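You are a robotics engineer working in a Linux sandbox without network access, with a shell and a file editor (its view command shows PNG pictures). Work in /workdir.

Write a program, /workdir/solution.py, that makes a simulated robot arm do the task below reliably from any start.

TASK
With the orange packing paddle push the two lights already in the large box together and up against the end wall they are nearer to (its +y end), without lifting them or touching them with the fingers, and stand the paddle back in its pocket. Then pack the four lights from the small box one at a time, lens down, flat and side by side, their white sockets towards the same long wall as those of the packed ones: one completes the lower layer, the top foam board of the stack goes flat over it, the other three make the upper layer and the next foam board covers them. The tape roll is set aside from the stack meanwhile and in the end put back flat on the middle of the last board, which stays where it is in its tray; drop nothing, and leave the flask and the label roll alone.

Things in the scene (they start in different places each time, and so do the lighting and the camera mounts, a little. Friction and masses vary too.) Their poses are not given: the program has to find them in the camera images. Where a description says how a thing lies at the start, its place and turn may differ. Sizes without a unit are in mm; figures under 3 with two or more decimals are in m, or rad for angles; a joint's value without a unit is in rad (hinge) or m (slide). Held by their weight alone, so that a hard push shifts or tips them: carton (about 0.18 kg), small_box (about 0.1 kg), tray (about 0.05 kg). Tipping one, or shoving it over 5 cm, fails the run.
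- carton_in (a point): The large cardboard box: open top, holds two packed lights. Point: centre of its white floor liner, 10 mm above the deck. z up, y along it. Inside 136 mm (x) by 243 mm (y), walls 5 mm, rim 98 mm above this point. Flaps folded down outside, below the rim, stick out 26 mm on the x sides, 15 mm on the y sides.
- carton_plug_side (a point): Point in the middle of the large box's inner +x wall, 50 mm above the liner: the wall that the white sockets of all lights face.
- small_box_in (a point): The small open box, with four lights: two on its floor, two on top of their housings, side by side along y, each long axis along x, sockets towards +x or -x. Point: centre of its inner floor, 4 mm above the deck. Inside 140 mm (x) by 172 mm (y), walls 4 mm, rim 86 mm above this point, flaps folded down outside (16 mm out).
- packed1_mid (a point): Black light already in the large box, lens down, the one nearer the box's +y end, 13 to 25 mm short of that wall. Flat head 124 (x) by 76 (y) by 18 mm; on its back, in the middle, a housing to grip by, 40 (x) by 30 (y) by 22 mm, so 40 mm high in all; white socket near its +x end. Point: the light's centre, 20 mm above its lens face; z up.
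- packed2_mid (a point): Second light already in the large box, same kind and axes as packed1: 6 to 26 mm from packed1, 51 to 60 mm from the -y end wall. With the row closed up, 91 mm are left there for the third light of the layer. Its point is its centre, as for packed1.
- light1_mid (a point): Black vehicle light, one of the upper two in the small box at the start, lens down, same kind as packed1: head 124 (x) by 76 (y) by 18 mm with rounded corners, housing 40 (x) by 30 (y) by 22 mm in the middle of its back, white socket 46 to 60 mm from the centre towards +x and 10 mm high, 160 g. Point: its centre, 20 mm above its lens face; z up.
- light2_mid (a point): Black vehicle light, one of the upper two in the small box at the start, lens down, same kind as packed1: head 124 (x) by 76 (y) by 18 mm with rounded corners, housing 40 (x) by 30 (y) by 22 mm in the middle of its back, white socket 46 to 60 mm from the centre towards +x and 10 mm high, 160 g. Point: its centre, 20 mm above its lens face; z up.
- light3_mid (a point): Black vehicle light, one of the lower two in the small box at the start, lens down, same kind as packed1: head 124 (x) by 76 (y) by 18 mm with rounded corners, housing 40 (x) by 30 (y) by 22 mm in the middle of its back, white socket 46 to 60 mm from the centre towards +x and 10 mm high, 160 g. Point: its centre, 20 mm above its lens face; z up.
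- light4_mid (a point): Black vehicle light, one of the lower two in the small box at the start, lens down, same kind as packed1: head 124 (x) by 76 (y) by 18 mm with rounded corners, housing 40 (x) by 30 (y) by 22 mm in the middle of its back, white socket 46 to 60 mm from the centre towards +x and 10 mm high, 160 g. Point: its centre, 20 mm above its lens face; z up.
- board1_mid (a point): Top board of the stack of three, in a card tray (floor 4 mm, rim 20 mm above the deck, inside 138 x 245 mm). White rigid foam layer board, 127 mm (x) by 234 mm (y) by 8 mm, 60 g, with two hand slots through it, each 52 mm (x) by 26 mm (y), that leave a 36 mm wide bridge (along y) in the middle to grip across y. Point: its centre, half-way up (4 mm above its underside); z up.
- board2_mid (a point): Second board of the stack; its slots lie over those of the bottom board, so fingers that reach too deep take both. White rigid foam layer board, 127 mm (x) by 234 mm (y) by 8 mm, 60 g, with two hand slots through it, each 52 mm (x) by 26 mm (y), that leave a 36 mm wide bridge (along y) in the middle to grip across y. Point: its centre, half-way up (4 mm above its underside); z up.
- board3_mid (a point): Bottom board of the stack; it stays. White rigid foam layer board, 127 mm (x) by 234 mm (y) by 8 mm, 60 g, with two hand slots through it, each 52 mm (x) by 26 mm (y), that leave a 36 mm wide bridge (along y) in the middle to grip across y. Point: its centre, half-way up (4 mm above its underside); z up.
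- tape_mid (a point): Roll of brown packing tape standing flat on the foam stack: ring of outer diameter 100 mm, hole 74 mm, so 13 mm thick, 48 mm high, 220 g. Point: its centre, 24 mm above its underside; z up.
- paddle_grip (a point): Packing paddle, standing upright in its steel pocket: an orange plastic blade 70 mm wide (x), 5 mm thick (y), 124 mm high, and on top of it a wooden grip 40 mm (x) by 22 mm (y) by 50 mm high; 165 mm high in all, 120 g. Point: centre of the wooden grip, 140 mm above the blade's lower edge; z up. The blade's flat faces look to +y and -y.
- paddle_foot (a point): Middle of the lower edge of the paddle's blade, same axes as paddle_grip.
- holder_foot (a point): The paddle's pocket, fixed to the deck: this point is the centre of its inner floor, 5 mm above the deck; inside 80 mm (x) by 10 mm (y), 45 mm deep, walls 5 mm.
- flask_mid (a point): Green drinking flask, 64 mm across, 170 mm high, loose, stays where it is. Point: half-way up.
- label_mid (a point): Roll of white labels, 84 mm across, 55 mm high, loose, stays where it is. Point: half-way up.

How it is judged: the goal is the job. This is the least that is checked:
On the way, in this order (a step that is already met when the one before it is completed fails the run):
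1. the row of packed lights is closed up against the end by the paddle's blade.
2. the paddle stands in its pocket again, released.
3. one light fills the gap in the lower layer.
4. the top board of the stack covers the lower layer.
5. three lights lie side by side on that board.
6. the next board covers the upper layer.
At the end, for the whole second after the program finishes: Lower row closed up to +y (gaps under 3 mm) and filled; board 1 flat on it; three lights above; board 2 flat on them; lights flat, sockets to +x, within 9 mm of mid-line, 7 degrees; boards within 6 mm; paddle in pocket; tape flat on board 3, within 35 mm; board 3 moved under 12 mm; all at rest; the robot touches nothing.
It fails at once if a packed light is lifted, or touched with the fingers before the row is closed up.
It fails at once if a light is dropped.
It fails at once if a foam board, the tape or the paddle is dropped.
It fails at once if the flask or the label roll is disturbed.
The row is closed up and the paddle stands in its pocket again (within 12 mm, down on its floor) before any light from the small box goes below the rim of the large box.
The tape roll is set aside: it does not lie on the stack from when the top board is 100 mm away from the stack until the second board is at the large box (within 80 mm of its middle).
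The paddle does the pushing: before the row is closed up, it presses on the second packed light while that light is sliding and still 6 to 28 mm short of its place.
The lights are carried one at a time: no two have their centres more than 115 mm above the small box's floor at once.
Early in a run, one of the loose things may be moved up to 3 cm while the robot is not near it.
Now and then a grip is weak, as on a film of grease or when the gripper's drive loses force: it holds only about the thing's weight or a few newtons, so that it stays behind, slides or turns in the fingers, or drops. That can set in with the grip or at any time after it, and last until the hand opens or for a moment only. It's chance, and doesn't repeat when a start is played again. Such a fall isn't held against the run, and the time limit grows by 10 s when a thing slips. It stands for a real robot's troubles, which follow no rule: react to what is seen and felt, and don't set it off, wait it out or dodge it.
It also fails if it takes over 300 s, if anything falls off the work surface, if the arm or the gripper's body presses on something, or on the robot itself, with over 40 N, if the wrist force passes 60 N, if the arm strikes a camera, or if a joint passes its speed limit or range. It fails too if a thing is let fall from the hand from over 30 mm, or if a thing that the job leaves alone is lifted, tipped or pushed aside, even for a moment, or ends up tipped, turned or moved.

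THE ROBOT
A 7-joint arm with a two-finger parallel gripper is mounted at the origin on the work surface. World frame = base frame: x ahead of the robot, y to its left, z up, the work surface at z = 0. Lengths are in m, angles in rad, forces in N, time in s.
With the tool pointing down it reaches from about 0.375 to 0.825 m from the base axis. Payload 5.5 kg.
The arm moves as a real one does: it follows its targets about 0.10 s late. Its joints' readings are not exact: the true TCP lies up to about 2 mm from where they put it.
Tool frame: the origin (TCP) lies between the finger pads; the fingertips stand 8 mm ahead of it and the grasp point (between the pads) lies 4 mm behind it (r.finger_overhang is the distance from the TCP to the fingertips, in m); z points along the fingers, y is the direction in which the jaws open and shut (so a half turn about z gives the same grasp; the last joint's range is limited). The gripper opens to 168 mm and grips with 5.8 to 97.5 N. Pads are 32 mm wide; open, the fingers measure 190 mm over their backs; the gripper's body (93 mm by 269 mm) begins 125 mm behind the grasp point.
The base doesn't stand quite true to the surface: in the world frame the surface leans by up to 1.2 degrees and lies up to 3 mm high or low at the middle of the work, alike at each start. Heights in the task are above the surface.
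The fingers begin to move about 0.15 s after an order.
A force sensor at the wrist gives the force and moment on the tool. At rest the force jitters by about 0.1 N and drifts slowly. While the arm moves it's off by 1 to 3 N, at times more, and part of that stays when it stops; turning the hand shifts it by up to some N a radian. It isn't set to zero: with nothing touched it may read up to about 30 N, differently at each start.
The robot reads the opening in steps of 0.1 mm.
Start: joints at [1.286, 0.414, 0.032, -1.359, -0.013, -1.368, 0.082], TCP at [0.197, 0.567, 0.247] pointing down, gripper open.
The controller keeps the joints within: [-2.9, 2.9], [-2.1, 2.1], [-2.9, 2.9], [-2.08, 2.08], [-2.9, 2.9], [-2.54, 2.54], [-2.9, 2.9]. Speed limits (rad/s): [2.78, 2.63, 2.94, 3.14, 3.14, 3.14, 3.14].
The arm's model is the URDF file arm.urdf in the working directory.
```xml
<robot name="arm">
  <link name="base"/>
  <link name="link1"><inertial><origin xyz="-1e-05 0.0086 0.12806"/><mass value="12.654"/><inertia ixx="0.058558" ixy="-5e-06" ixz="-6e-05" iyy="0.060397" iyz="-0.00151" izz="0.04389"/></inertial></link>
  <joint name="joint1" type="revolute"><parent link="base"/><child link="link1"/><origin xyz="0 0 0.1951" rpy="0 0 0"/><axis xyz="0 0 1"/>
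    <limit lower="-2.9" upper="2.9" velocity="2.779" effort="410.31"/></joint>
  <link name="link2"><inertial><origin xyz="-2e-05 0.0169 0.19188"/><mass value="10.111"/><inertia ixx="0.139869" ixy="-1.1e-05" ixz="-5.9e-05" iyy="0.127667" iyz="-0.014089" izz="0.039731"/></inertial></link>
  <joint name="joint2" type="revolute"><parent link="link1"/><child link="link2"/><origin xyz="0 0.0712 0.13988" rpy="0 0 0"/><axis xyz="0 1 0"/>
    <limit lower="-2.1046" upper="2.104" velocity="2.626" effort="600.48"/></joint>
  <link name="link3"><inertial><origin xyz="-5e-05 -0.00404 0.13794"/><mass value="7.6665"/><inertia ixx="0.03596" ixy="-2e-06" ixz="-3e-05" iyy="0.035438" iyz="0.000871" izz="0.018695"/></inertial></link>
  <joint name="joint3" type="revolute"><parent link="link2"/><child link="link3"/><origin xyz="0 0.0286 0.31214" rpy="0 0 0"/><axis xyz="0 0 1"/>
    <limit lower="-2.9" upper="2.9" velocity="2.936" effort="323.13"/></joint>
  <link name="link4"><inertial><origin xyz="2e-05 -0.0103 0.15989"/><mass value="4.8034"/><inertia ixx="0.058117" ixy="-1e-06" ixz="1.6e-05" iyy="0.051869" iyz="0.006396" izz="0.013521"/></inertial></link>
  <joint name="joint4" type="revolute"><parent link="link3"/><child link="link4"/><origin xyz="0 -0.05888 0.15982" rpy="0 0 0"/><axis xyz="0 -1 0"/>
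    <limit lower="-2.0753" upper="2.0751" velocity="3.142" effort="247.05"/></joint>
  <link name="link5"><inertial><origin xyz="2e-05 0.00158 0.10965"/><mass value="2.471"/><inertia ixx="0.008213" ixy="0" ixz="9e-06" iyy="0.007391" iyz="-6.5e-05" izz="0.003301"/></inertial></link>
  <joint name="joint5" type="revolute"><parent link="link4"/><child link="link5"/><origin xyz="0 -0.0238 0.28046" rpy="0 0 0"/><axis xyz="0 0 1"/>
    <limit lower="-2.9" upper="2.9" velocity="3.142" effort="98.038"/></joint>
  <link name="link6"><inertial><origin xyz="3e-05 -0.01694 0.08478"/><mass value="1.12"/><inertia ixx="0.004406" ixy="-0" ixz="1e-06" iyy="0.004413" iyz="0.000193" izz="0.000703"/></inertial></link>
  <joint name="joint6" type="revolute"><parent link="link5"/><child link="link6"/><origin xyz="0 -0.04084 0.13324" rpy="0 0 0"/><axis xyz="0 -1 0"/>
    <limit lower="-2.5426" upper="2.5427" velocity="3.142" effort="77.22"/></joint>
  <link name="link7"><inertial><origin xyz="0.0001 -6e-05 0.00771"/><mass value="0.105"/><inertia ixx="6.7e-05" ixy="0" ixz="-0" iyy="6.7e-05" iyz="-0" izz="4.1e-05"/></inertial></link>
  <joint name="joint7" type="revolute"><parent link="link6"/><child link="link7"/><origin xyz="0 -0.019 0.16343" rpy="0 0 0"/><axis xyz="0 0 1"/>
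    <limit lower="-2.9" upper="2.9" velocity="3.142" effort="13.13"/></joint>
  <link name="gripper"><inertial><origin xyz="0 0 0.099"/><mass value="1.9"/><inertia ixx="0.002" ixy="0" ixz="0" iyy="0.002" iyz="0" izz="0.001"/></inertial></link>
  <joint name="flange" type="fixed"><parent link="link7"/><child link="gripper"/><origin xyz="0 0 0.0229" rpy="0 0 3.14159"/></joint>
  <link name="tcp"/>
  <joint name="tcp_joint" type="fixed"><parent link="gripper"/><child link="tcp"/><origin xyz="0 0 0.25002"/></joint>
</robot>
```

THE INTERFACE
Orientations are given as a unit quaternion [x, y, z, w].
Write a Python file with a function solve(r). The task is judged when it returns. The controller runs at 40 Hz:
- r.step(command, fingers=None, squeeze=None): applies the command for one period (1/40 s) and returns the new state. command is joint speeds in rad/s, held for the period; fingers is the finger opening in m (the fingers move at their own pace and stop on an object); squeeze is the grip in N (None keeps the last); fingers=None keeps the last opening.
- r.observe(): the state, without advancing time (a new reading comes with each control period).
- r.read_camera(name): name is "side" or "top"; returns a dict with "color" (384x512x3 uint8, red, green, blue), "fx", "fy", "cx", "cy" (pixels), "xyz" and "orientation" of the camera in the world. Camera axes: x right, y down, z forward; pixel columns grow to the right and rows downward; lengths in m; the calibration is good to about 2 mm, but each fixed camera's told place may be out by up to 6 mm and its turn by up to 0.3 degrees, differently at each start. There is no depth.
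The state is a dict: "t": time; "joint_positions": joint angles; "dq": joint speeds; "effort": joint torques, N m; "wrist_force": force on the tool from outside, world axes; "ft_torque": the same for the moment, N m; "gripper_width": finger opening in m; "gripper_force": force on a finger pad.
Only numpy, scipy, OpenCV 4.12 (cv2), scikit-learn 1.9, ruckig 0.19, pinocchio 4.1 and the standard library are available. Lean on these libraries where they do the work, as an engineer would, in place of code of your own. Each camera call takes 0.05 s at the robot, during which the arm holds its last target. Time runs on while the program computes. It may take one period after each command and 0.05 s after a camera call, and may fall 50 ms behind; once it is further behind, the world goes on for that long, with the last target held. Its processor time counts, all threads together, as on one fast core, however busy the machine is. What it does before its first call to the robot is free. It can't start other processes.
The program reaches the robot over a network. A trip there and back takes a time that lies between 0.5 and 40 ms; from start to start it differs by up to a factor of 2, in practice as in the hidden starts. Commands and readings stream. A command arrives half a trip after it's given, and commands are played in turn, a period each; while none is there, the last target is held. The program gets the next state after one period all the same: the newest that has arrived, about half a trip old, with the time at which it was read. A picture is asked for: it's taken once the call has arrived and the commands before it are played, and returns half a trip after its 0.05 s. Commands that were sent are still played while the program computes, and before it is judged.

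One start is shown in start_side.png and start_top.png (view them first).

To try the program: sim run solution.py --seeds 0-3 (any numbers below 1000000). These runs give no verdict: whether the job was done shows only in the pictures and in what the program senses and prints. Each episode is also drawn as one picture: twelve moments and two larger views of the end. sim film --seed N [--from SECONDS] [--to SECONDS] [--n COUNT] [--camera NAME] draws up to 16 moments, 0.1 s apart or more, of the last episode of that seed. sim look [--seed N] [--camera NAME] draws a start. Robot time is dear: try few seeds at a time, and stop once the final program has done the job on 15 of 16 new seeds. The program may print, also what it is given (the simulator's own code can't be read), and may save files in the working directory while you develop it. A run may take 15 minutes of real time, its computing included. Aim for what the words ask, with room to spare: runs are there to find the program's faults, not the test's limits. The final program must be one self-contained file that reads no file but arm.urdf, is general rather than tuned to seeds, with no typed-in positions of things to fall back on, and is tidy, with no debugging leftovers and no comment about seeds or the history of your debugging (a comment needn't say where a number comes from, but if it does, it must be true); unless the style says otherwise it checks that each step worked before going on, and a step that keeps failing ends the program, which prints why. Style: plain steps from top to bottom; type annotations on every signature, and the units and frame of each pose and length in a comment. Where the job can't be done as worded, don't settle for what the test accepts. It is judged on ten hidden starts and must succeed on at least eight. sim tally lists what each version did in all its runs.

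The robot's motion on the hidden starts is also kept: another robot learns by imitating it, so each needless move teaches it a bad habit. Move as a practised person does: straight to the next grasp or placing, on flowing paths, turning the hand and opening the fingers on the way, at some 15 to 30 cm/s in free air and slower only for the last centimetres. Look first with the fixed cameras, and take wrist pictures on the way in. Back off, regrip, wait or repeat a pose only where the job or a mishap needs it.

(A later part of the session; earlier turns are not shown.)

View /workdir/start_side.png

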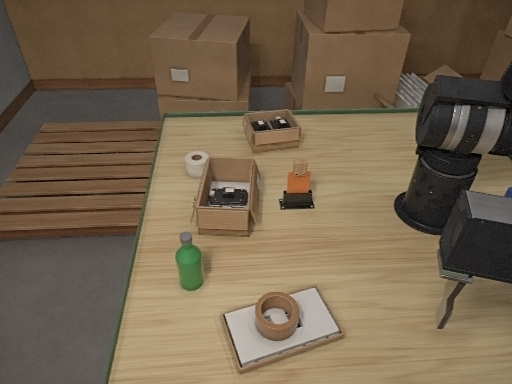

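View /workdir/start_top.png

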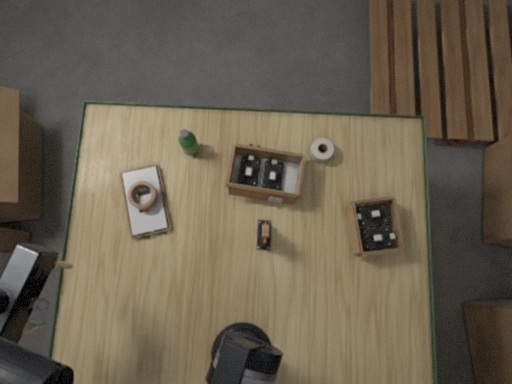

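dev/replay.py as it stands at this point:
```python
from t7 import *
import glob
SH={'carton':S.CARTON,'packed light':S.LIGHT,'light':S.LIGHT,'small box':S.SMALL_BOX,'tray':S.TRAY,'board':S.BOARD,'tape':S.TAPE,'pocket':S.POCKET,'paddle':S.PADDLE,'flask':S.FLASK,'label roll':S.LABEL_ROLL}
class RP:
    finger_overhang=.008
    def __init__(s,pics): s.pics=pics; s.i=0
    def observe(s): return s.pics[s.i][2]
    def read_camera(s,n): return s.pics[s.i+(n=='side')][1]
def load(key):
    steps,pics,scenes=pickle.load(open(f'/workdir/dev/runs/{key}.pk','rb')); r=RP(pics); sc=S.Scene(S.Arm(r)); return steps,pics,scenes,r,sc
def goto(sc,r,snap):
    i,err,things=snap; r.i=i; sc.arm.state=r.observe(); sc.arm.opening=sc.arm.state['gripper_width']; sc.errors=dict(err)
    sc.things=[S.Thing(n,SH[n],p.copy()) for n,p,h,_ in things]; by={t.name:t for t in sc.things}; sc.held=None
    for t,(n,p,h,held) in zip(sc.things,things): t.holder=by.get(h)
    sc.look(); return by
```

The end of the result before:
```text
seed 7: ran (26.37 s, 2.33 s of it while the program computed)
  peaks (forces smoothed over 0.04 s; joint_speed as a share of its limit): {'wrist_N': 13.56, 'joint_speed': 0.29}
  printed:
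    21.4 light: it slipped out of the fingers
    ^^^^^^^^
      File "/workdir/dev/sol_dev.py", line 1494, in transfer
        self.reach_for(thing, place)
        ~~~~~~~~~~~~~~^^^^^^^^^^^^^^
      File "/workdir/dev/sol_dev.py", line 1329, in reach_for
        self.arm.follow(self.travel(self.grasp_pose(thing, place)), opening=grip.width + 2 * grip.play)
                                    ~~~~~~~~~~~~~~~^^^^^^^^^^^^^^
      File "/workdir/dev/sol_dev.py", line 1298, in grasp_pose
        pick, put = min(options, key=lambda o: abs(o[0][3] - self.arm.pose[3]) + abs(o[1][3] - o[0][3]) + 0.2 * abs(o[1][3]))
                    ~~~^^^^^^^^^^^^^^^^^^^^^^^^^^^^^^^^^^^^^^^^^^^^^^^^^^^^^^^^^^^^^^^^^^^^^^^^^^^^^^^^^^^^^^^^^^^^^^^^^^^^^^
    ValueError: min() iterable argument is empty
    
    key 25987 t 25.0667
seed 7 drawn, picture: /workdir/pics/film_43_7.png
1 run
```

```bash
cd /workdir; grep -v -e pair -e ' hand ' -e calib -e expect dev/runs/25987.txt | cut -c1-250 | tail -22; sim film --seed 7 --from 21 --to 26 --n 6 --camera top
```

View /workdir/pics/film_43_7.png

```text
 14.72 locate flask {'top': [1.08], 'side': [0.79]} 0.72 [ 712.7 -271.2    0.     3.2] []
 14.72 locate small box {'top': [1.03, 1.04, 1.0], 'side': [0.65, 0.27, 0.53]} 0.91 [ 535.8 -421.6    0.  -262.9] [('light', 0.94, [-5.2, 43.4, 44.0, 0.8]), ('light', 0.94, [4.2, -41.1, 44.0, -179.7])]
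 15.05 rise 0.003500000000000003
 18.62 locate carton {'top': [0.72, 0.9, 0.86], 'side': [0.97, 0.0, 0.67]} 0.86 [641.4 -52.3   0.   -3.7] [('packed light', 0.86, [-2.3, 84.4, 10.0, 0.0]), ('packed light', 0.89, [-0.1, 8.4, 10.0, 0.6])]
 18.87 grip light 29.9 16.0 [ -0.1  -0.8 -26.5  -0. ] [0. 0. 0.]
 20.92 INJECT [ 0.636 -0.128  0.166 -0.065]
 21.44 PRINT light: it slipped out of the fingers
 24.09 locate carton {'top': [1.02], 'side': [0.98]} 0.71 [641.6 -52.8   0.   -3.6] []
 24.09 locate small box {'top': [0.99], 'side': [1.04]} 0.86 [ 535.3 -421.     0.  -262.5] []
 24.09 locate tray {'top': [1.03], 'side': [1.04]} 0.86 [456.  285.7   0.   72.5] []
 24.09 spots [0.69 0.67 0.68 0.72 0.83 0.39 0.39 0.33 0.4 ]
 24.09 trial [ 568. -409.   44. -443.] 0.8 -50
 24.09 trial [ 630. -134.   10.  182.] 0.82 443
 24.09 trial [ 486. -419.   84.   96.] 0.88 -128
 24.09 trial [630. -43.  50.  -6.] 0.87 72
 24.09 trial [634.  32.  50.  -6.] 0.86 -64
 24.09 trial [ 569. -407.   44.  276.] 0.85 -51
 24.09 trial [ 630. -130.   10.  174.] 0.82 435
 24.09 trial [ 569. -455.   44.   90.] 0.46 -163
 24.09 height [0.01] 450 0.01 450 [450, 444, 420, 378, 334, 302, 281, 252, 219, 190, 157, 121, 84, 51, 32, -28, -64, -117, -123, -128, -138, -148, -154]
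 24.09 found [ 632.8 -132.3   10.   177.2] 0.8912973999977112 True
ValueError('min() iterable argument is empty')
picture: /workdir/pics/part_1_7.png
```

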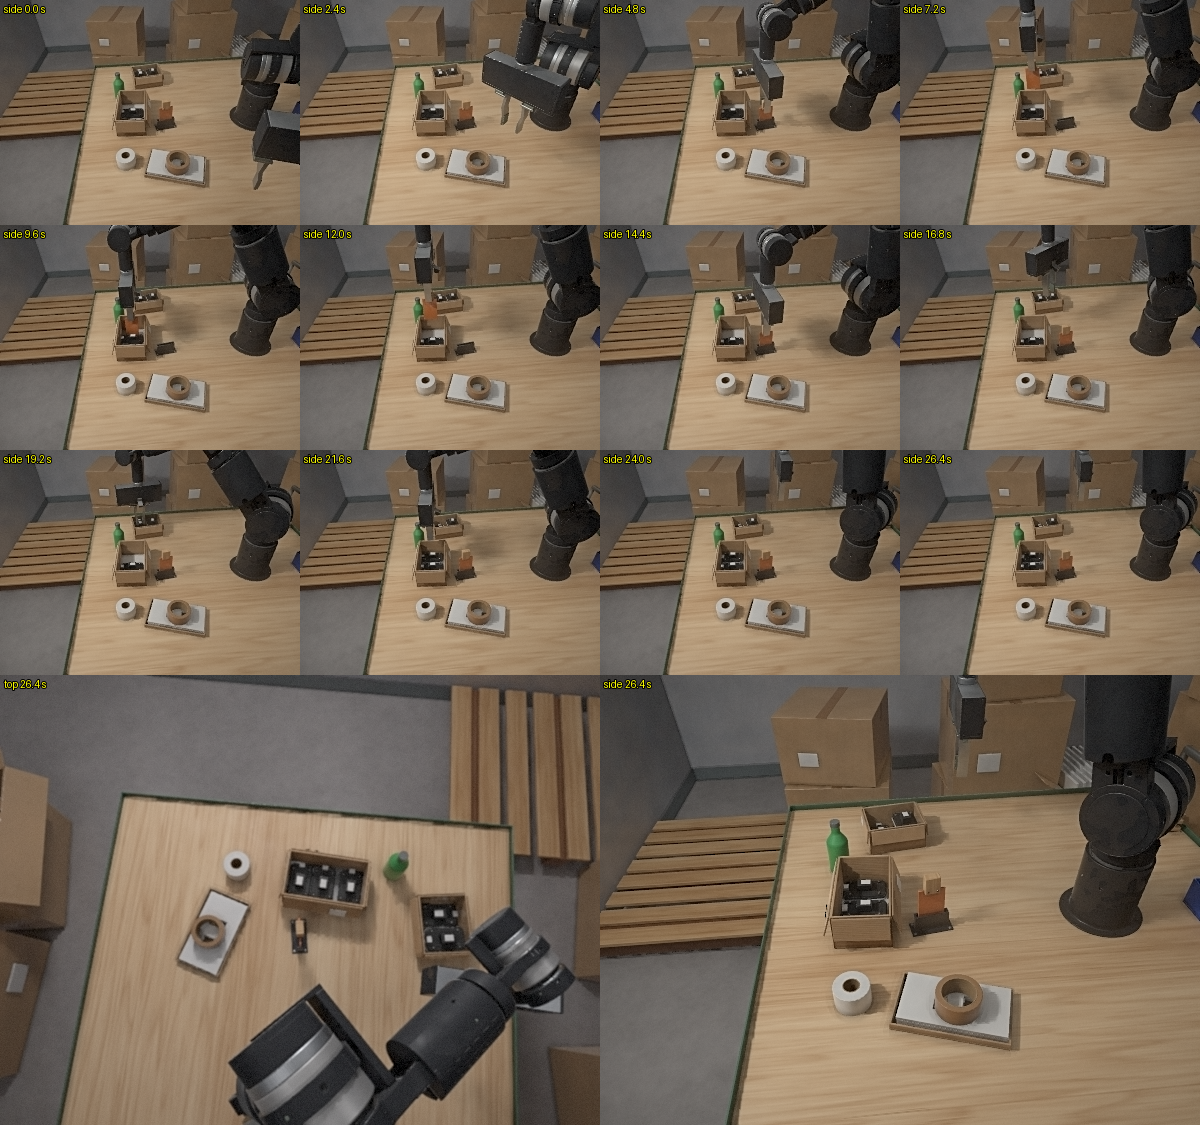

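```bash
cd /workdir/dev; export OMP_NUM_THREADS=1; cat > c6.py <<'E'
from replay import *
steps,pics,scenes,r,sc=load(int(sys.argv[1]))
ims=[]
for k in (-2,-1):
    p=pics[k][1]['color']; ims.append(p)
im=np.hstack([cv2.resize(ims[0][130:220,220:340],None,fx=8,fy=8,interpolation=cv2.INTER_CUBIC),cv2.resize(ims[1][140:230,160:280],None,fx=8,fy=8,interpolation=cv2.INTER_CUBIC)])
cv2.imwrite('/workdir/dev/a.png',im[...,::-1])
E
python3 c6.py 25987
```

View /workdir/dev/a.png

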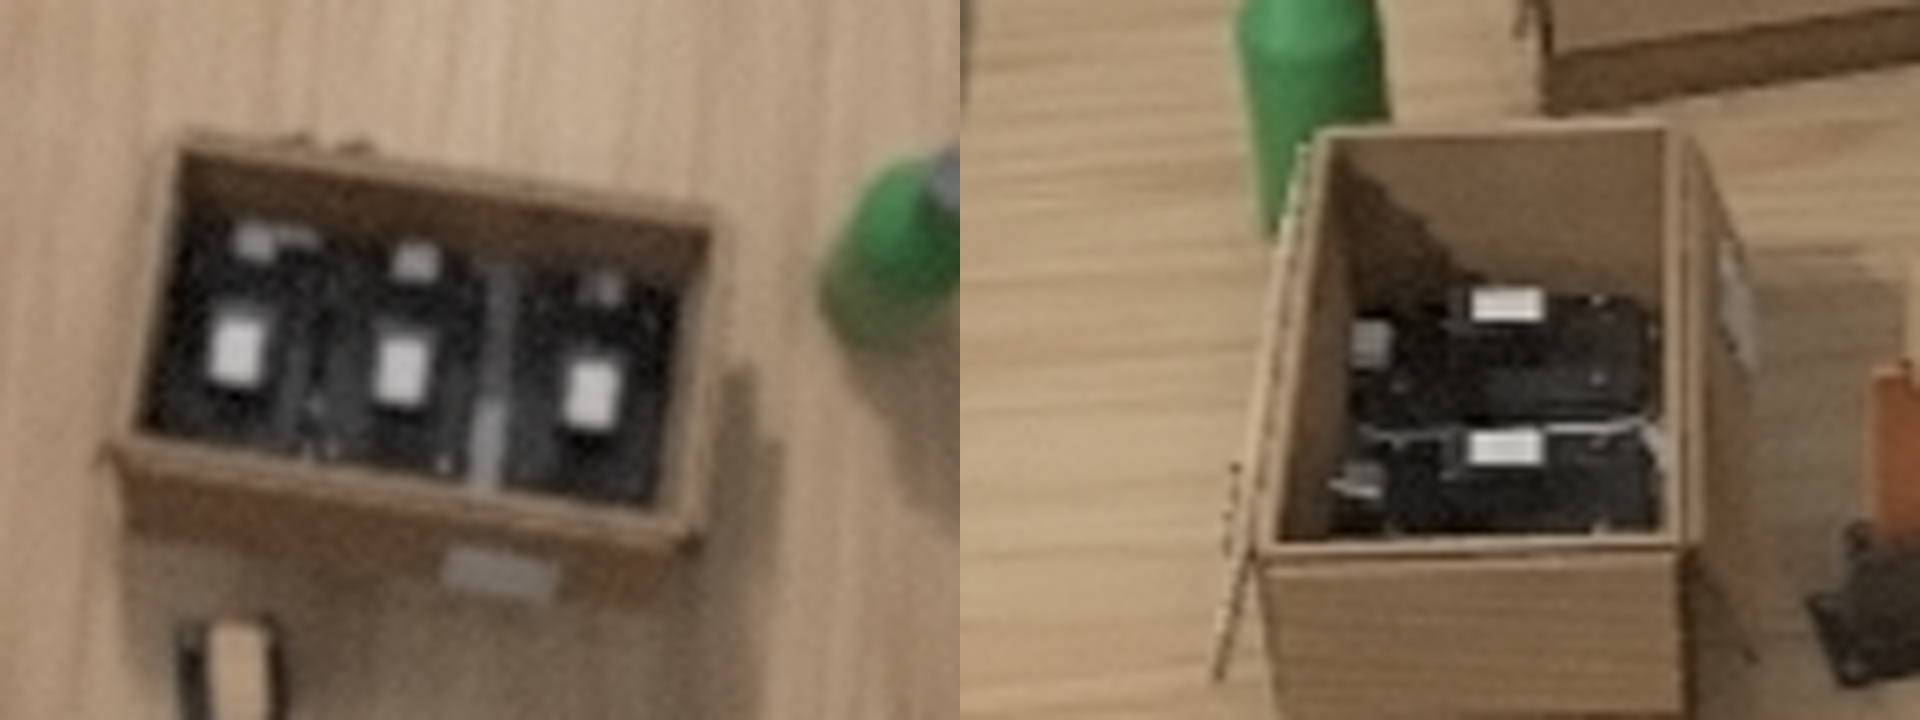

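```bash
cd /workdir/dev; export OMP_NUM_THREADS=1; cat > c7.py <<'E'
from replay import *
import copy
S.LOG=lambda *a:None
data=[]
def add(sc,tag):
    for holder in [t for t in sc.things if t.name in('carton','small box')]:
        if holder.name=='small box' or not any(t.name=='board' and t.holder is holder for t in sc.things) or 1:
            for l in sc.showing(holder):
                if l.shape is not S.LIGHT: continue
                vs=[v for v in sc.views.values() if S.shares_seen(v,sc.standing(),[[l]])[0]>.5]
                if vs: data.append((tag,holder.name,[(v.name,v.camera,v.image.astype('f2'),v.clear.astype('u1')) for v in vs],[(t.name,t.pose.copy(),t.holder and t.holder.name) for t in sc.standing()],sc.standing().index(l)))
for f in sorted(glob.glob('dev/cap/*.pk')):
    sc=S.Scene(S.Arm(Fake(pickle.load(open(f,'rb'))))); k=S.survey(sc); sc.refresh(k.small_box); sc.refresh(k.carton)
    sc.things=[t for t in sc.things if not t.guessed]; add(sc,f[8:])
for key in (28773,26430,27308,30027,28053,26321,27469):
    steps,pics,scenes,r,sc=load(key)
    for k,snap in enumerate(scenes):
        if k<3: continue
        st=pics[snap[0]][2]
        moved=[i for i,(a,b) in enumerate(zip(snap[2],scenes[k-1][2])) if np.abs(a[1]-b[1])[:3].max()>.04 or a[3]]
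        by=goto(sc,r,snap)
        # lower lights count only once their way has been decided
        final={}
        for i,t in enumerate(sc.things):
            if t.name=='light' and t.holder and t.holder.name=='small box':
                later=[s[2][i][1] for s in scenes[k:] if len(s[2])==len(snap[2]) and s[2][i][2]=='small box' and s[2][i][0]=='light']
                if later: t.pose=later[-1].copy()
        sc.things=[t for i,t in enumerate(sc.things) if i not in moved]
        add(sc,f'{key}@{st["t"]:.0f}')
steps,pics,scenes,r,sc=load(25987); by=goto(sc,r,(len(pics)-2,scenes[-1][1],scenes[-1][2]))
l=[t for t in sc.things if t.name=='light'][0]; l=min([t for t in sc.things if t.name=='light' and t.pose[2]>.04],key=lambda t:-t.pose[0]); l.pose=np.array([.637,-.1323,.01,-.05]); l.holder=by['carton']; add(sc,'fallen')
pickle.dump(data,open('dev/ways.pk','wb')); print(len(data))
E
python3 c7.py; ls -la ways.pk
```

```text
378
-rw-r--r-- 1 agent agent 775403609 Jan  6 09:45 ways.pk
```

```bash
cd /workdir/dev; export OMP_NUM_THREADS=1; cat > c8.py <<'E'
from replay import *
S.LOG=lambda *a:None
data=pickle.load(open('dev/ways.pk','rb'))
def logscore(v,scene,ways):
    w=S.window_round(v,ways,3)
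    ds=[S.draw(v.camera,scene+[x],w,2) for x in ways]
    own=np.max([(d.owner==len(scene)).astype('f4')[d.faces[::2,::2]] for d in ds],axis=0)*S.cut(v.clear,w)
    clear=S.cut(v.clear,w)
    I=S.cut(v.image,w)[...,2:]
    out=[]
    for d in ds:
        M=cv2.GaussianBlur(cv2.resize(d.colour[d.faces],None,fx=.5,fy=.5,interpolation=cv2.INTER_AREA),(0,0),S.LENS_BLUR[v.name])[...,2:]
        f=lambda x:(lambda y:y-cv2.GaussianBlur(y*own,(0,0),3)/(cv2.GaussianBlur(own,(0,0),3)+1e-3))(cv2.GaussianBlur(np.log(x[...,0]+.02),(0,0),.6))
        a,b=f(I)*own,f(M)*own
        out.append((a*b).sum()/np.sqrt((a*a).sum()*(b*b).sum()))
    return np.array(out)
res=[]
for tag,hn,vs,things,li in data:
    T=[S.Thing(n,SH[n],p.copy()) for n,p,h in things]; by={t.name:t for t in T}
    for t,(n,p,h) in zip(T,things): t.holder=by.get(h)
    V=[S.View(n,c,i.astype('f4'),cl.astype('f4')) for n,c,i,cl in vs]; l=T[li]; others=[t for t in T if t is not l]
    ways=[S.Thing(l.name,S.LIGHT,S.shifted(l.pose,yaw=y),l.holder) for y in (0,np.pi)]
    m=np.zeros(2); g=np.zeros(2); t0=time.process_time()
    for v in V[::-1]:
        m+=[S.snap(v,others+[w],[w],.012,rim=False) for w in ways]
        for w in ways: S.refine(v,others+[w],[w],3)
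        g+=logscore(v,others,ways)
    res.append((tag,hn,round(l.pose[2],3),[v.name for v in V],(m/len(V)).round(2),(g/len(V)).round(2),round(time.process_time()-t0,3)))
for key in (4,5):
    print('method',key)
    for r_ in sorted(res,key=lambda r_:r_[key][0]-r_[key][1])[:22]: print(*r_)
E
python3 c8.py
```

```text
method 4
28773@39 carton 0.01 ['side'] [0.15 0.31] [0.14 0.01] 0.021
28773@46 small box 0.004 ['top'] [0.81 0.91] [0.61 0.52] 0.02
s23.pk carton 0.01 ['top'] [0.79 0.86] [0.83 0.75] 0.024
28773@14 carton 0.01 ['top', 'side'] [0.67 0.73] [0.74 0.55] 0.041
28773@33 carton 0.01 ['top', 'side'] [0.79 0.82] [0.81 0.66] 0.044
28773@27 carton 0.01 ['top'] [0.82 0.84] [0.86 0.74] 0.02
s22.pk carton 0.01 ['top'] [0.81 0.83] [0.86 0.69] 0.02
s21.pk carton 0.01 ['top'] [0.79 0.8 ] [0.86 0.78] 0.02
s6.pk carton 0.01 ['top'] [0.85 0.86] [0.83 0.74] 0.02
s15.pk carton 0.01 ['top', 'side'] [0.74 0.74] [0.73 0.59] 0.042
28773@30 carton 0.01 ['top', 'side'] [0.78 0.78] [0.8  0.63] 0.044
28053@26 small box 0.004 ['top'] [0.88 0.88] [0.75 0.7 ] 0.028
s2.pk carton 0.01 ['top'] [0.84 0.82] [0.86 0.75] 0.019
28773@18 carton 0.01 ['top', 'side'] [0.78 0.76] [0.76 0.57] 0.041
fallen carton 0.01 ['top'] [0.87 0.85] [0.77 0.68] 0.027
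s23.pk carton 0.01 ['top', 'side'] [0.75 0.72] [0.8  0.56] 0.055
27308@15 carton 0.01 ['top'] [0.91 0.88] [0.85 0.8 ] 0.021
s14.pk carton 0.01 ['top', 'side'] [0.77 0.73] [0.73 0.5 ] 0.049
s15.pk carton 0.01 ['top'] [0.79 0.75] [0.89 0.74] 0.021
28773@42 small box 0.044 ['side'] [0.78 0.74] [0.73 0.68] 0.019
28053@15 carton 0.01 ['top'] [0.91 0.87] [0.84 0.75] 0.026
27469@15 carton 0.01 ['top'] [0.88 0.84] [0.85 0.7 ] 0.024
method 5
27308@23 carton 0.01 ['top'] [0.94 0.85] [0.8  0.78] 0.021
28053@37 carton 0.01 ['top'] [0.89 0.82] [0.82 0.79] 0.026
27469@34 carton 0.01 ['top'] [0.84 0.72] [0.73 0.69] 0.028
28773@42 small box 0.044 ['side'] [0.78 0.74] [0.73 0.68] 0.019
27308@15 carton 0.01 ['top'] [0.91 0.88] [0.85 0.8 ] 0.021
28053@31 carton 0.01 ['top'] [0.9  0.84] [0.85 0.8 ] 0.025
27308@33 carton 0.01 ['top'] [0.89 0.79] [0.81 0.76] 0.03
28053@26 small box 0.004 ['top'] [0.88 0.88] [0.75 0.7 ] 0.028
27469@28 carton 0.01 ['top'] [0.85 0.73] [0.75 0.7 ] 0.025
27308@18 carton 0.01 ['top'] [0.92 0.82] [0.84 0.78] 0.02
27308@30 carton 0.01 ['top'] [0.89 0.79] [0.79 0.73] 0.021
26321@17 small box 0.044 ['side'] [0.89 0.73] [0.79 0.73] 0.029
27308@26 carton 0.01 ['top'] [0.89 0.79] [0.84 0.77] 0.021
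28053@44 carton 0.01 ['top', 'side'] [0.32 0.22] [0.18 0.11] 0.052
27469@19 small box 0.044 ['side'] [0.79 0.68] [0.68 0.61] 0.025
s21.pk carton 0.01 ['top'] [0.79 0.8 ] [0.86 0.78] 0.02
s23.pk carton 0.01 ['top'] [0.79 0.86] [0.83 0.75] 0.024
28053@18 carton 0.01 ['top'] [0.9  0.83] [0.83 0.75] 0.025
27469@19 carton 0.01 ['top'] [0.78 0.68] [0.71 0.63] 0.025
s16.pk small box 0.044 ['top', 'side'] [0.84 0.67] [0.64 0.55] 0.039
s6.pk carton 0.01 ['top'] [0.85 0.86] [0.83 0.74] 0.02
28773@46 small box 0.004 ['top'] [0.81 0.91] [0.61 0.52] 0.02
```

```bash
cd /workdir/dev; export OMP_NUM_THREADS=1; cat > c9.py <<'E'
from replay import *
S.LOG=lambda *a:None
data=pickle.load(open('dev/ways.pk','rb'))
def evidence(v,others,way,ch=2):
    """How much brighter than the back around it"""
    w=S.window_round(v,[way],2)
    d=S.draw(v.camera,others+[way],w,3)
    mine=d.owner==len(others)
    def cover(m): return cv2.GaussianBlur(cv2.resize(m.astype('f4')[d.faces],None,fx=1/3,fy=1/3,interpolation=cv2.INTER_AREA),(0,0),S.LENS_BLUR[v.name])*S.cut(v.clear,w)
    names=np.array(sorted(set(PARTS)))
    sock=cover(mine&(d.part%100==list(names).index('socket'))); back=cover(mine&(d.part%100==list(names).index('back')))
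    if sock.max()<.3: return 0,0
    near=cv2.GaussianBlur(sock,(0,0),3)*(back>.8)
    if near.sum()<1e-3: return 0,0
    I=np.log(S.cut(v.image,w)[...,ch]); core=sock**3
    return core.sum(),(I*core).sum()/core.sum()-(I*near).sum()/near.sum()
sh=S.Shape; PARTS=[]
class Spy(sh):
    def __init__(s,f): PARTS.extend(x.part for x in f); super().__init__(f)
S.Shape=Spy; S.light_shape(); S.Shape=sh
res=[]
for tag,hn,vs,things,li in data:
    T=[S.Thing(n,SH[n],p.copy()) for n,p,h in things]; by={t.name:t for t in T}
    for t,(n,p,h) in zip(T,things): t.holder=by.get(h)
    V=[S.View(n,c,i.astype('f4'),cl.astype('f4')) for n,c,i,cl in vs]; l=T[li]; others=[t for t in T if t is not l]
    ways=[S.Thing(l.name,S.LIGHT,S.shifted(l.pose,yaw=y),l.holder) for y in (0,np.pi)]
    for v in V[::-1]:
        m=[S.snap(v,others+[w],[w],.012,rim=False) for w in ways]
        for w in ways: S.refine(v,others+[w],[w],3)
        if max(m)>.5: res.append((tag,hn,round(l.pose[2],3),v.name,np.array([evidence(v,others,w) for w in ways]).ravel().round(2)))
E=np.array([r[4] for r in res]); top=np.array([r[3]=='top' for r in res])
for nm,m in (('top',top),('side',~top)):
    a=E[m&(E[:,0]>1),1]; b=E[m&(E[:,2]>1),3]
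    print(nm,m.sum(),len(a),np.percentile(a,[0,1,5,50,100]).round(2),len(b),np.percentile(b,[0,50,95,99,100]).round(2))
sc=lambda e:min(e[0],4)*(e[1]-.4)-min(e[2],4)*(e[3]-.4)
for r_ in sorted(res,key=lambda r:sc(r[4]))[:30]: print(*r_,round(sc(r_[4]),2))
E
python3 c9.py
```

```text
top 345 331 [nan nan nan nan nan] 168 [nan nan nan nan nan]
side 212 181 [nan nan nan nan nan] 178 [nan nan nan nan nan]
s0.pk carton 0.01 top [9.78 1.27 0.   0.  ] 3.48
s0.pk carton 0.01 side [18.83   nan 18.89   nan] nan
s0.pk carton 0.01 top [9.53 1.4  0.12 0.45] 3.99
s0.pk small box 0.044 top [12.04  1.2  11.7   0.18] 4.08
s0.pk small box 0.044 side [9.15  nan 0.   0.  ] nan
s10.pk small box 0.044 side [0.   0.   6.26 0.23] 0.68
s11.pk carton 0.01 top [9.55 1.2  0.   0.  ] 3.2
s10.pk small box 0.044 side [6.91 1.25 0.   0.  ] 3.4
s11.pk carton 0.01 top [9.08 1.25 0.   0.  ] 3.4
s0.pk small box 0.044 top [10.54  1.17  5.23 -0.03] 4.8
s1.pk carton 0.01 top [9.88 1.63 0.   0.  ] 4.92
s1.pk carton 0.01 side [18.71   nan  9.34   nan] nan
s1.pk carton 0.01 top [9.88 1.27 0.   0.  ] 3.48
s1.pk small box 0.044 side [10.96   nan  0.    0.  ] nan
s1.pk small box 0.044 top [11.46   nan 11.45   nan] nan
s1.pk small box 0.044 side [ 0.    0.   10.44   nan] nan
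s1.pk small box 0.044 top [11.74   nan 11.63   nan] nan
s13.pk carton 0.01 top [9.66 1.11 0.15 0.47] 2.83
s10.pk carton 0.01 top [9.45 1.18 0.   0.  ] 3.12
s10.pk carton 0.01 side [13.18  1.05 13.25  0.24] 3.24
s10.pk carton 0.01 top [9.4  1.28 0.   0.  ] 3.52
s10.pk small box 0.044 top [11.44  1.11 11.15  0.2 ] 3.64
s12.pk carton 0.01 top [9.66 1.38 0.   0.  ] 3.92
s12.pk carton 0.01 top [8.6  1.38 0.   0.  ] 3.92
s11.pk small box 0.044 side [40.38  0.92 29.15 -0.07] 3.96
s11.pk carton 0.01 side [18.38  1.17 18.47  0.15] 4.08
s12.pk small box 0.044 top [11.38  1.    9.38 -0.02] 4.08
s11.pk small box 0.044 top [12.2   1.3  11.68  0.27] 4.12
s10.pk small box 0.044 top [10.75  1.4   2.82  0.14] 4.73
s11.pk small box 0.044 side [29.91  1.19 16.27 -0.01] 4.8
/workdir/dev/c9.py:15: RuntimeWarning: divide by zero encountered in log
  I=np.log(S.cut(v.image,w)[...,ch]); core=sock**3
/workdir/dev/c9.py:16: RuntimeWarning: invalid value encountered in multiply
  return core.sum(),(I*core).sum()/core.sum()-(I*near).sum()/near.sum()
/workdir/dev/c9.py:16: RuntimeWarning: invalid value encountered in scalar subtract
  return core.sum(),(I*core).sum()/core.sum()-(I*near).sum()/near.sum()
```

```bash
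cd /workdir/dev; export OMP_NUM_THREADS=1; sed -i 's/\[...,ch\]); core/[...,ch]+.02); core/' c9.py; python3 c9.py
```

```text
top 345 331 [0.38 0.57 0.76 1.17 1.68] 168 [-0.45  0.    0.3   0.41  0.58]
side 212 181 [0.8  0.84 0.98 1.33 1.89] 178 [-0.81  0.06  0.58  0.74  0.81]
27469@19 small box 0.044 side [0.   0.   6.51 0.61] -0.84
s2.pk small box 0.044 side [0.   0.   4.88 0.55] -0.6
27469@34 small box 0.044 side [0.   0.   5.78 0.49] -0.36
27469@39 small box 0.044 side [0.   0.   5.78 0.49] -0.36
27469@24 small box 0.044 side [0.   0.   5.7  0.48] -0.32
28773@42 small box 0.044 side [0.   0.   5.05 0.46] -0.24
s3.pk small box 0.044 side [0.   0.   5.65 0.45] -0.2
s15.pk carton 0.01 top [9.66 0.38 0.26 0.27] -0.05
27308@23 carton 0.01 top [0 0 0 0] 0.0
27308@41 small box 0.004 top [0 0 0 0] 0.0
30027@46 small box 0.004 side [0 0 0 0] 0.0
s1.pk small box 0.044 side [ 0.    0.   10.44  0.36] 0.16
s21.pk carton 0.01 top [10.88  0.45  0.37  0.23] 0.26
s13.pk small box 0.044 side [0.   0.   9.47 0.29] 0.44
27308@18 small box 0.044 top [12.48  0.52  0.    0.  ] 0.48
s15.pk carton 0.01 top [9.4  0.56 0.23 0.19] 0.69
s10.pk small box 0.044 side [0.   0.   6.26 0.22] 0.72
s23.pk carton 0.01 top [9.23 0.59 0.   0.  ] 0.76
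30027@51 small box 0.004 side [ 0.    0.   31.83  0.19] 0.84
30027@43 small box 0.004 top [ 0.    0.   10.15  0.17] 0.92
s21.pk carton 0.01 top [9.89 0.64 0.   0.  ] 0.96
28773@14 carton 0.01 top [8.35 0.66 0.   0.  ] 1.04
30027@43 small box 0.004 side [ 0.    0.   32.22  0.13] 1.08
s6.pk small box 0.044 side [0.   0.   7.85 0.12] 1.12
28773@18 carton 0.01 top [8.94 0.72 0.   0.  ] 1.28
27308@30 small box 0.004 top [11.    0.72  0.    0.  ] 1.28
27308@33 small box 0.004 top [10.76  0.74  0.    0.  ] 1.36
27308@26 small box 0.004 top [10.98  0.76  0.    0.  ] 1.44
30027@58 small box 0.004 side [ 0.    0.   32.75  0.04] 1.44
27308@37 small box 0.004 top [10.8   0.77  0.    0.  ] 1.48
```

```bash
cd /workdir/dev; export OMP_NUM_THREADS=1; cat > c9.py <<'E'
from replay import *
S.LOG=lambda *a:None
data=pickle.load(open('dev/ways.pk','rb'))
def evidence(v,others,way,k):
    w=S.window_round(v,[way],2)
    d=S.draw(v.camera,others+[way],w,3)
    mine=d.owner==len(others)
    def cover(m): return cv2.GaussianBlur(cv2.resize(m.astype('f4')[d.faces],None,fx=1/3,fy=1/3,interpolation=cv2.INTER_AREA),(0,0),S.LENS_BLUR[v.name])*S.cut(v.clear,w)
    names=np.array(sorted(set(PARTS)))
    sock=cover(mine&(d.part%100==list(names).index('socket'))); back=cover(mine&(d.part%100==list(names).index('back')))
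    near=cv2.GaussianBlur(sock,(0,0),3)*(back>.8); core=sock**3
    if core.sum()<1 or near.sum()<1e-3: return 0,0
    I=S.cut(v.image,w)@(-k,0,1+k)
    return core.sum(),np.log((max((I*core).sum()/core.sum(),0)+.03)/(max((I*near).sum()/near.sum(),0)+.03))
sh=S.Shape; PARTS=[]
class Spy(sh):
    def __init__(s,f): PARTS.extend(x.part for x in f); super().__init__(f)
S.Shape=Spy; S.light_shape(); S.Shape=sh
K=(0,.5,1); res={k:[] for k in K}
for tag,hn,vs,things,li in data:
    T=[S.Thing(n,SH[n],p.copy()) for n,p,h in things]; by={t.name:t for t in T}
    for t,(n,p,h) in zip(T,things): t.holder=by.get(h)
    V=[S.View(n,c,i.astype('f4'),cl.astype('f4')) for n,c,i,cl in vs]; l=T[li]; others=[t for t in T if t is not l]
    flip=lambda p:S.shifted(p,x=2*S.LABEL_OFFSET,yaw=np.pi)
    for start in (0,1):
      w=S.Thing(l.name,S.LIGHT,flip(l.pose) if start else l.pose.copy(),l.holder)
      m=S.snap(V[0],others+[w],[w],.012,rim=False); S.refine(V[0],others+[w],[w],4)
      ways=[w,S.Thing(l.name,S.LIGHT,flip(w.pose),l.holder)][::1-2*start]
      if m>.5:
        for v in V:
          for k in K: res[k].append((tag,hn,round(l.pose[2],3),v.name,start,np.array([evidence(v,others,w,k) for w in ways]).ravel().round(2)))
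for k in K:
  E=np.array([r[5] for r in res[k]]); top=np.array([r[3]=='top' for r in res[k]])
  for nm,m in (('top',top),('side',~top)):
    a=E[m&(E[:,0]>1),1]; b=E[m&(E[:,2]>1),3]
    print(k,nm,m.sum(),len(a),np.percentile(a,[0,1,5,50,100]).round(2),len(b),np.percentile(b,[0,50,95,99,100]).round(2))
  sc=lambda e:min(e[0]/6,1)*(e[1]-.45)-min(e[2]/6,1)*(e[3]-.45)
  for r_ in sorted(res[k],key=lambda r:sc(r[5]))[:(25 if k else 0)]: print('   ',*r_,round(sc(r_[5]),2))
E
python3 c9.py
```

```text
0 top 681 658 [0.37 0.55 0.73 1.12 1.57] 327 [-0.61  0.01  0.29  0.42  0.59]
0 side 412 352 [0.44 0.78 0.89 1.23 1.84] 345 [-0.76  0.04  0.51  0.63  0.7 ]
0.5 top 681 658 [0.38 0.54 0.72 1.15 1.64] 327 [-0.79 -0.11  0.16  0.29  0.45]
0.5 side 412 352 [0.44 0.84 0.93 1.3  2.04] 345 [-1.36 -0.06  0.53  0.68  0.8 ]
    s15.pk carton 0.01 top 0 [9.36 0.38 0.   0.  ] -0.07
    s15.pk carton 0.01 top 1 [9.63 0.38 0.   0.  ] -0.07
    27308@23 carton 0.01 top 0 [0 0 0 0] 0.0
    27308@23 carton 0.01 top 1 [0 0 0 0] 0.0
    27308@41 small box 0.004 top 0 [0 0 0 0] 0.0
    27308@41 small box 0.004 top 1 [0 0 0 0] 0.0
    30027@46 small box 0.004 side 0 [0 0 0 0] 0.0
    30027@46 small box 0.004 side 1 [0 0 0 0] 0.0
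    s21.pk carton 0.01 top 1 [11.21  0.47  0.    0.  ] 0.02
    27308@18 small box 0.044 top 0 [12.17  0.48  0.    0.  ] 0.03
    27308@18 small box 0.044 top 1 [12.51  0.48  0.    0.  ] 0.03
    s2.pk small box 0.044 side 1 [0.   0.   6.56 0.42] 0.03
    s21.pk carton 0.01 top 0 [9.98 0.49 0.   0.  ] 0.04
    s23.pk carton 0.01 top 0 [9.23 0.53 0.   0.  ] 0.08
    s2.pk small box 0.044 side 0 [0.   0.   5.84 0.36] 0.09
    s23.pk carton 0.01 top 1 [9.03 0.54 0.   0.  ] 0.09
    27469@19 small box 0.044 side 1 [0.   0.   6.67 0.36] 0.09
    27469@39 small box 0.044 side 1 [0.   0.   6.99 0.34] 0.11
    28773@14 carton 0.01 top 1 [10.49  0.56  0.    0.  ] 0.11
    27469@34 small box 0.044 side 1 [0.   0.   9.34 0.32] 0.13
    s15.pk carton 0.01 top 0 [9.4  0.59 0.   0.  ] 0.14
    s3.pk small box 0.044 side 1 [0.   0.   7.02 0.31] 0.14
    28773@42 small box 0.044 side 0 [0.   0.   4.73 0.26] 0.15
    s15.pk carton 0.01 top 1 [9.81 0.6  0.   0.  ] 0.15
    28773@14 carton 0.01 top 0 [8.35 0.6  0.   0.  ] 0.15
1 top 681 658 [0.4  0.52 0.72 1.18 1.72] 327 [-1.13 -0.28  0.05  0.09  0.24]
1 side 412 352 [0.45 0.86 0.97 1.37 2.49] 345 [-2.36 -0.14  0.55  0.78  0.95]
    s15.pk carton 0.01 top 0 [9.36 0.4  0.   0.  ] -0.05
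    s15.pk carton 0.01 top 1 [9.63 0.4  0.   0.  ] -0.05
    27308@23 carton 0.01 top 0 [0 0 0 0] 0.0
    27308@23 carton 0.01 top 1 [0 0 0 0] 0.0
    27308@41 small box 0.004 top 0 [0 0 0 0] 0.0
    27308@41 small box 0.004 top 1 [0 0 0 0] 0.0
    30027@46 small box 0.004 side 0 [0 0 0 0] 0.0
    30027@46 small box 0.004 side 1 [0 0 0 0] 0.0
    27308@18 small box 0.044 top 0 [12.17  0.48  0.    0.  ] 0.03
    27308@18 small box 0.044 top 1 [12.51  0.48  0.    0.  ] 0.03
    s23.pk carton 0.01 top 0 [9.23 0.49 0.   0.  ] 0.04
    s23.pk carton 0.01 top 1 [9.03 0.5  0.   0.  ] 0.05
    s21.pk carton 0.01 top 1 [11.21  0.52  0.    0.  ] 0.07
    s21.pk carton 0.01 top 0 [9.98 0.53 0.   0.  ] 0.08
    28773@14 carton 0.01 top 1 [10.49  0.53  0.    0.  ] 0.08
    28773@14 carton 0.01 top 0 [8.35 0.58 0.   0.  ] 0.13
    27308@23 small box 0.004 top 1 [11.    0.61  0.    0.  ] 0.16
    s2.pk small box 0.044 side 1 [0.   0.   6.56 0.29] 0.16
    28773@18 carton 0.01 top 1 [9.36 0.62 0.   0.  ] 0.17
    27308@30 small box 0.004 top 1 [10.69  0.63  0.    0.  ] 0.18
    s15.pk carton 0.01 top 0 [9.4  0.64 0.   0.  ] 0.19
    27308@30 small box 0.004 top 0 [10.76  0.64  0.    0.  ] 0.19
    s15.pk carton 0.01 top 1 [9.81 0.65 0.   0.  ] 0.2
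    28773@18 carton 0.01 top 0 [8.94 0.65 0.   0.  ] 0.2
    27308@26 small box 0.004 top 0 [10.79  0.65  0.    0.  ] 0.2
```

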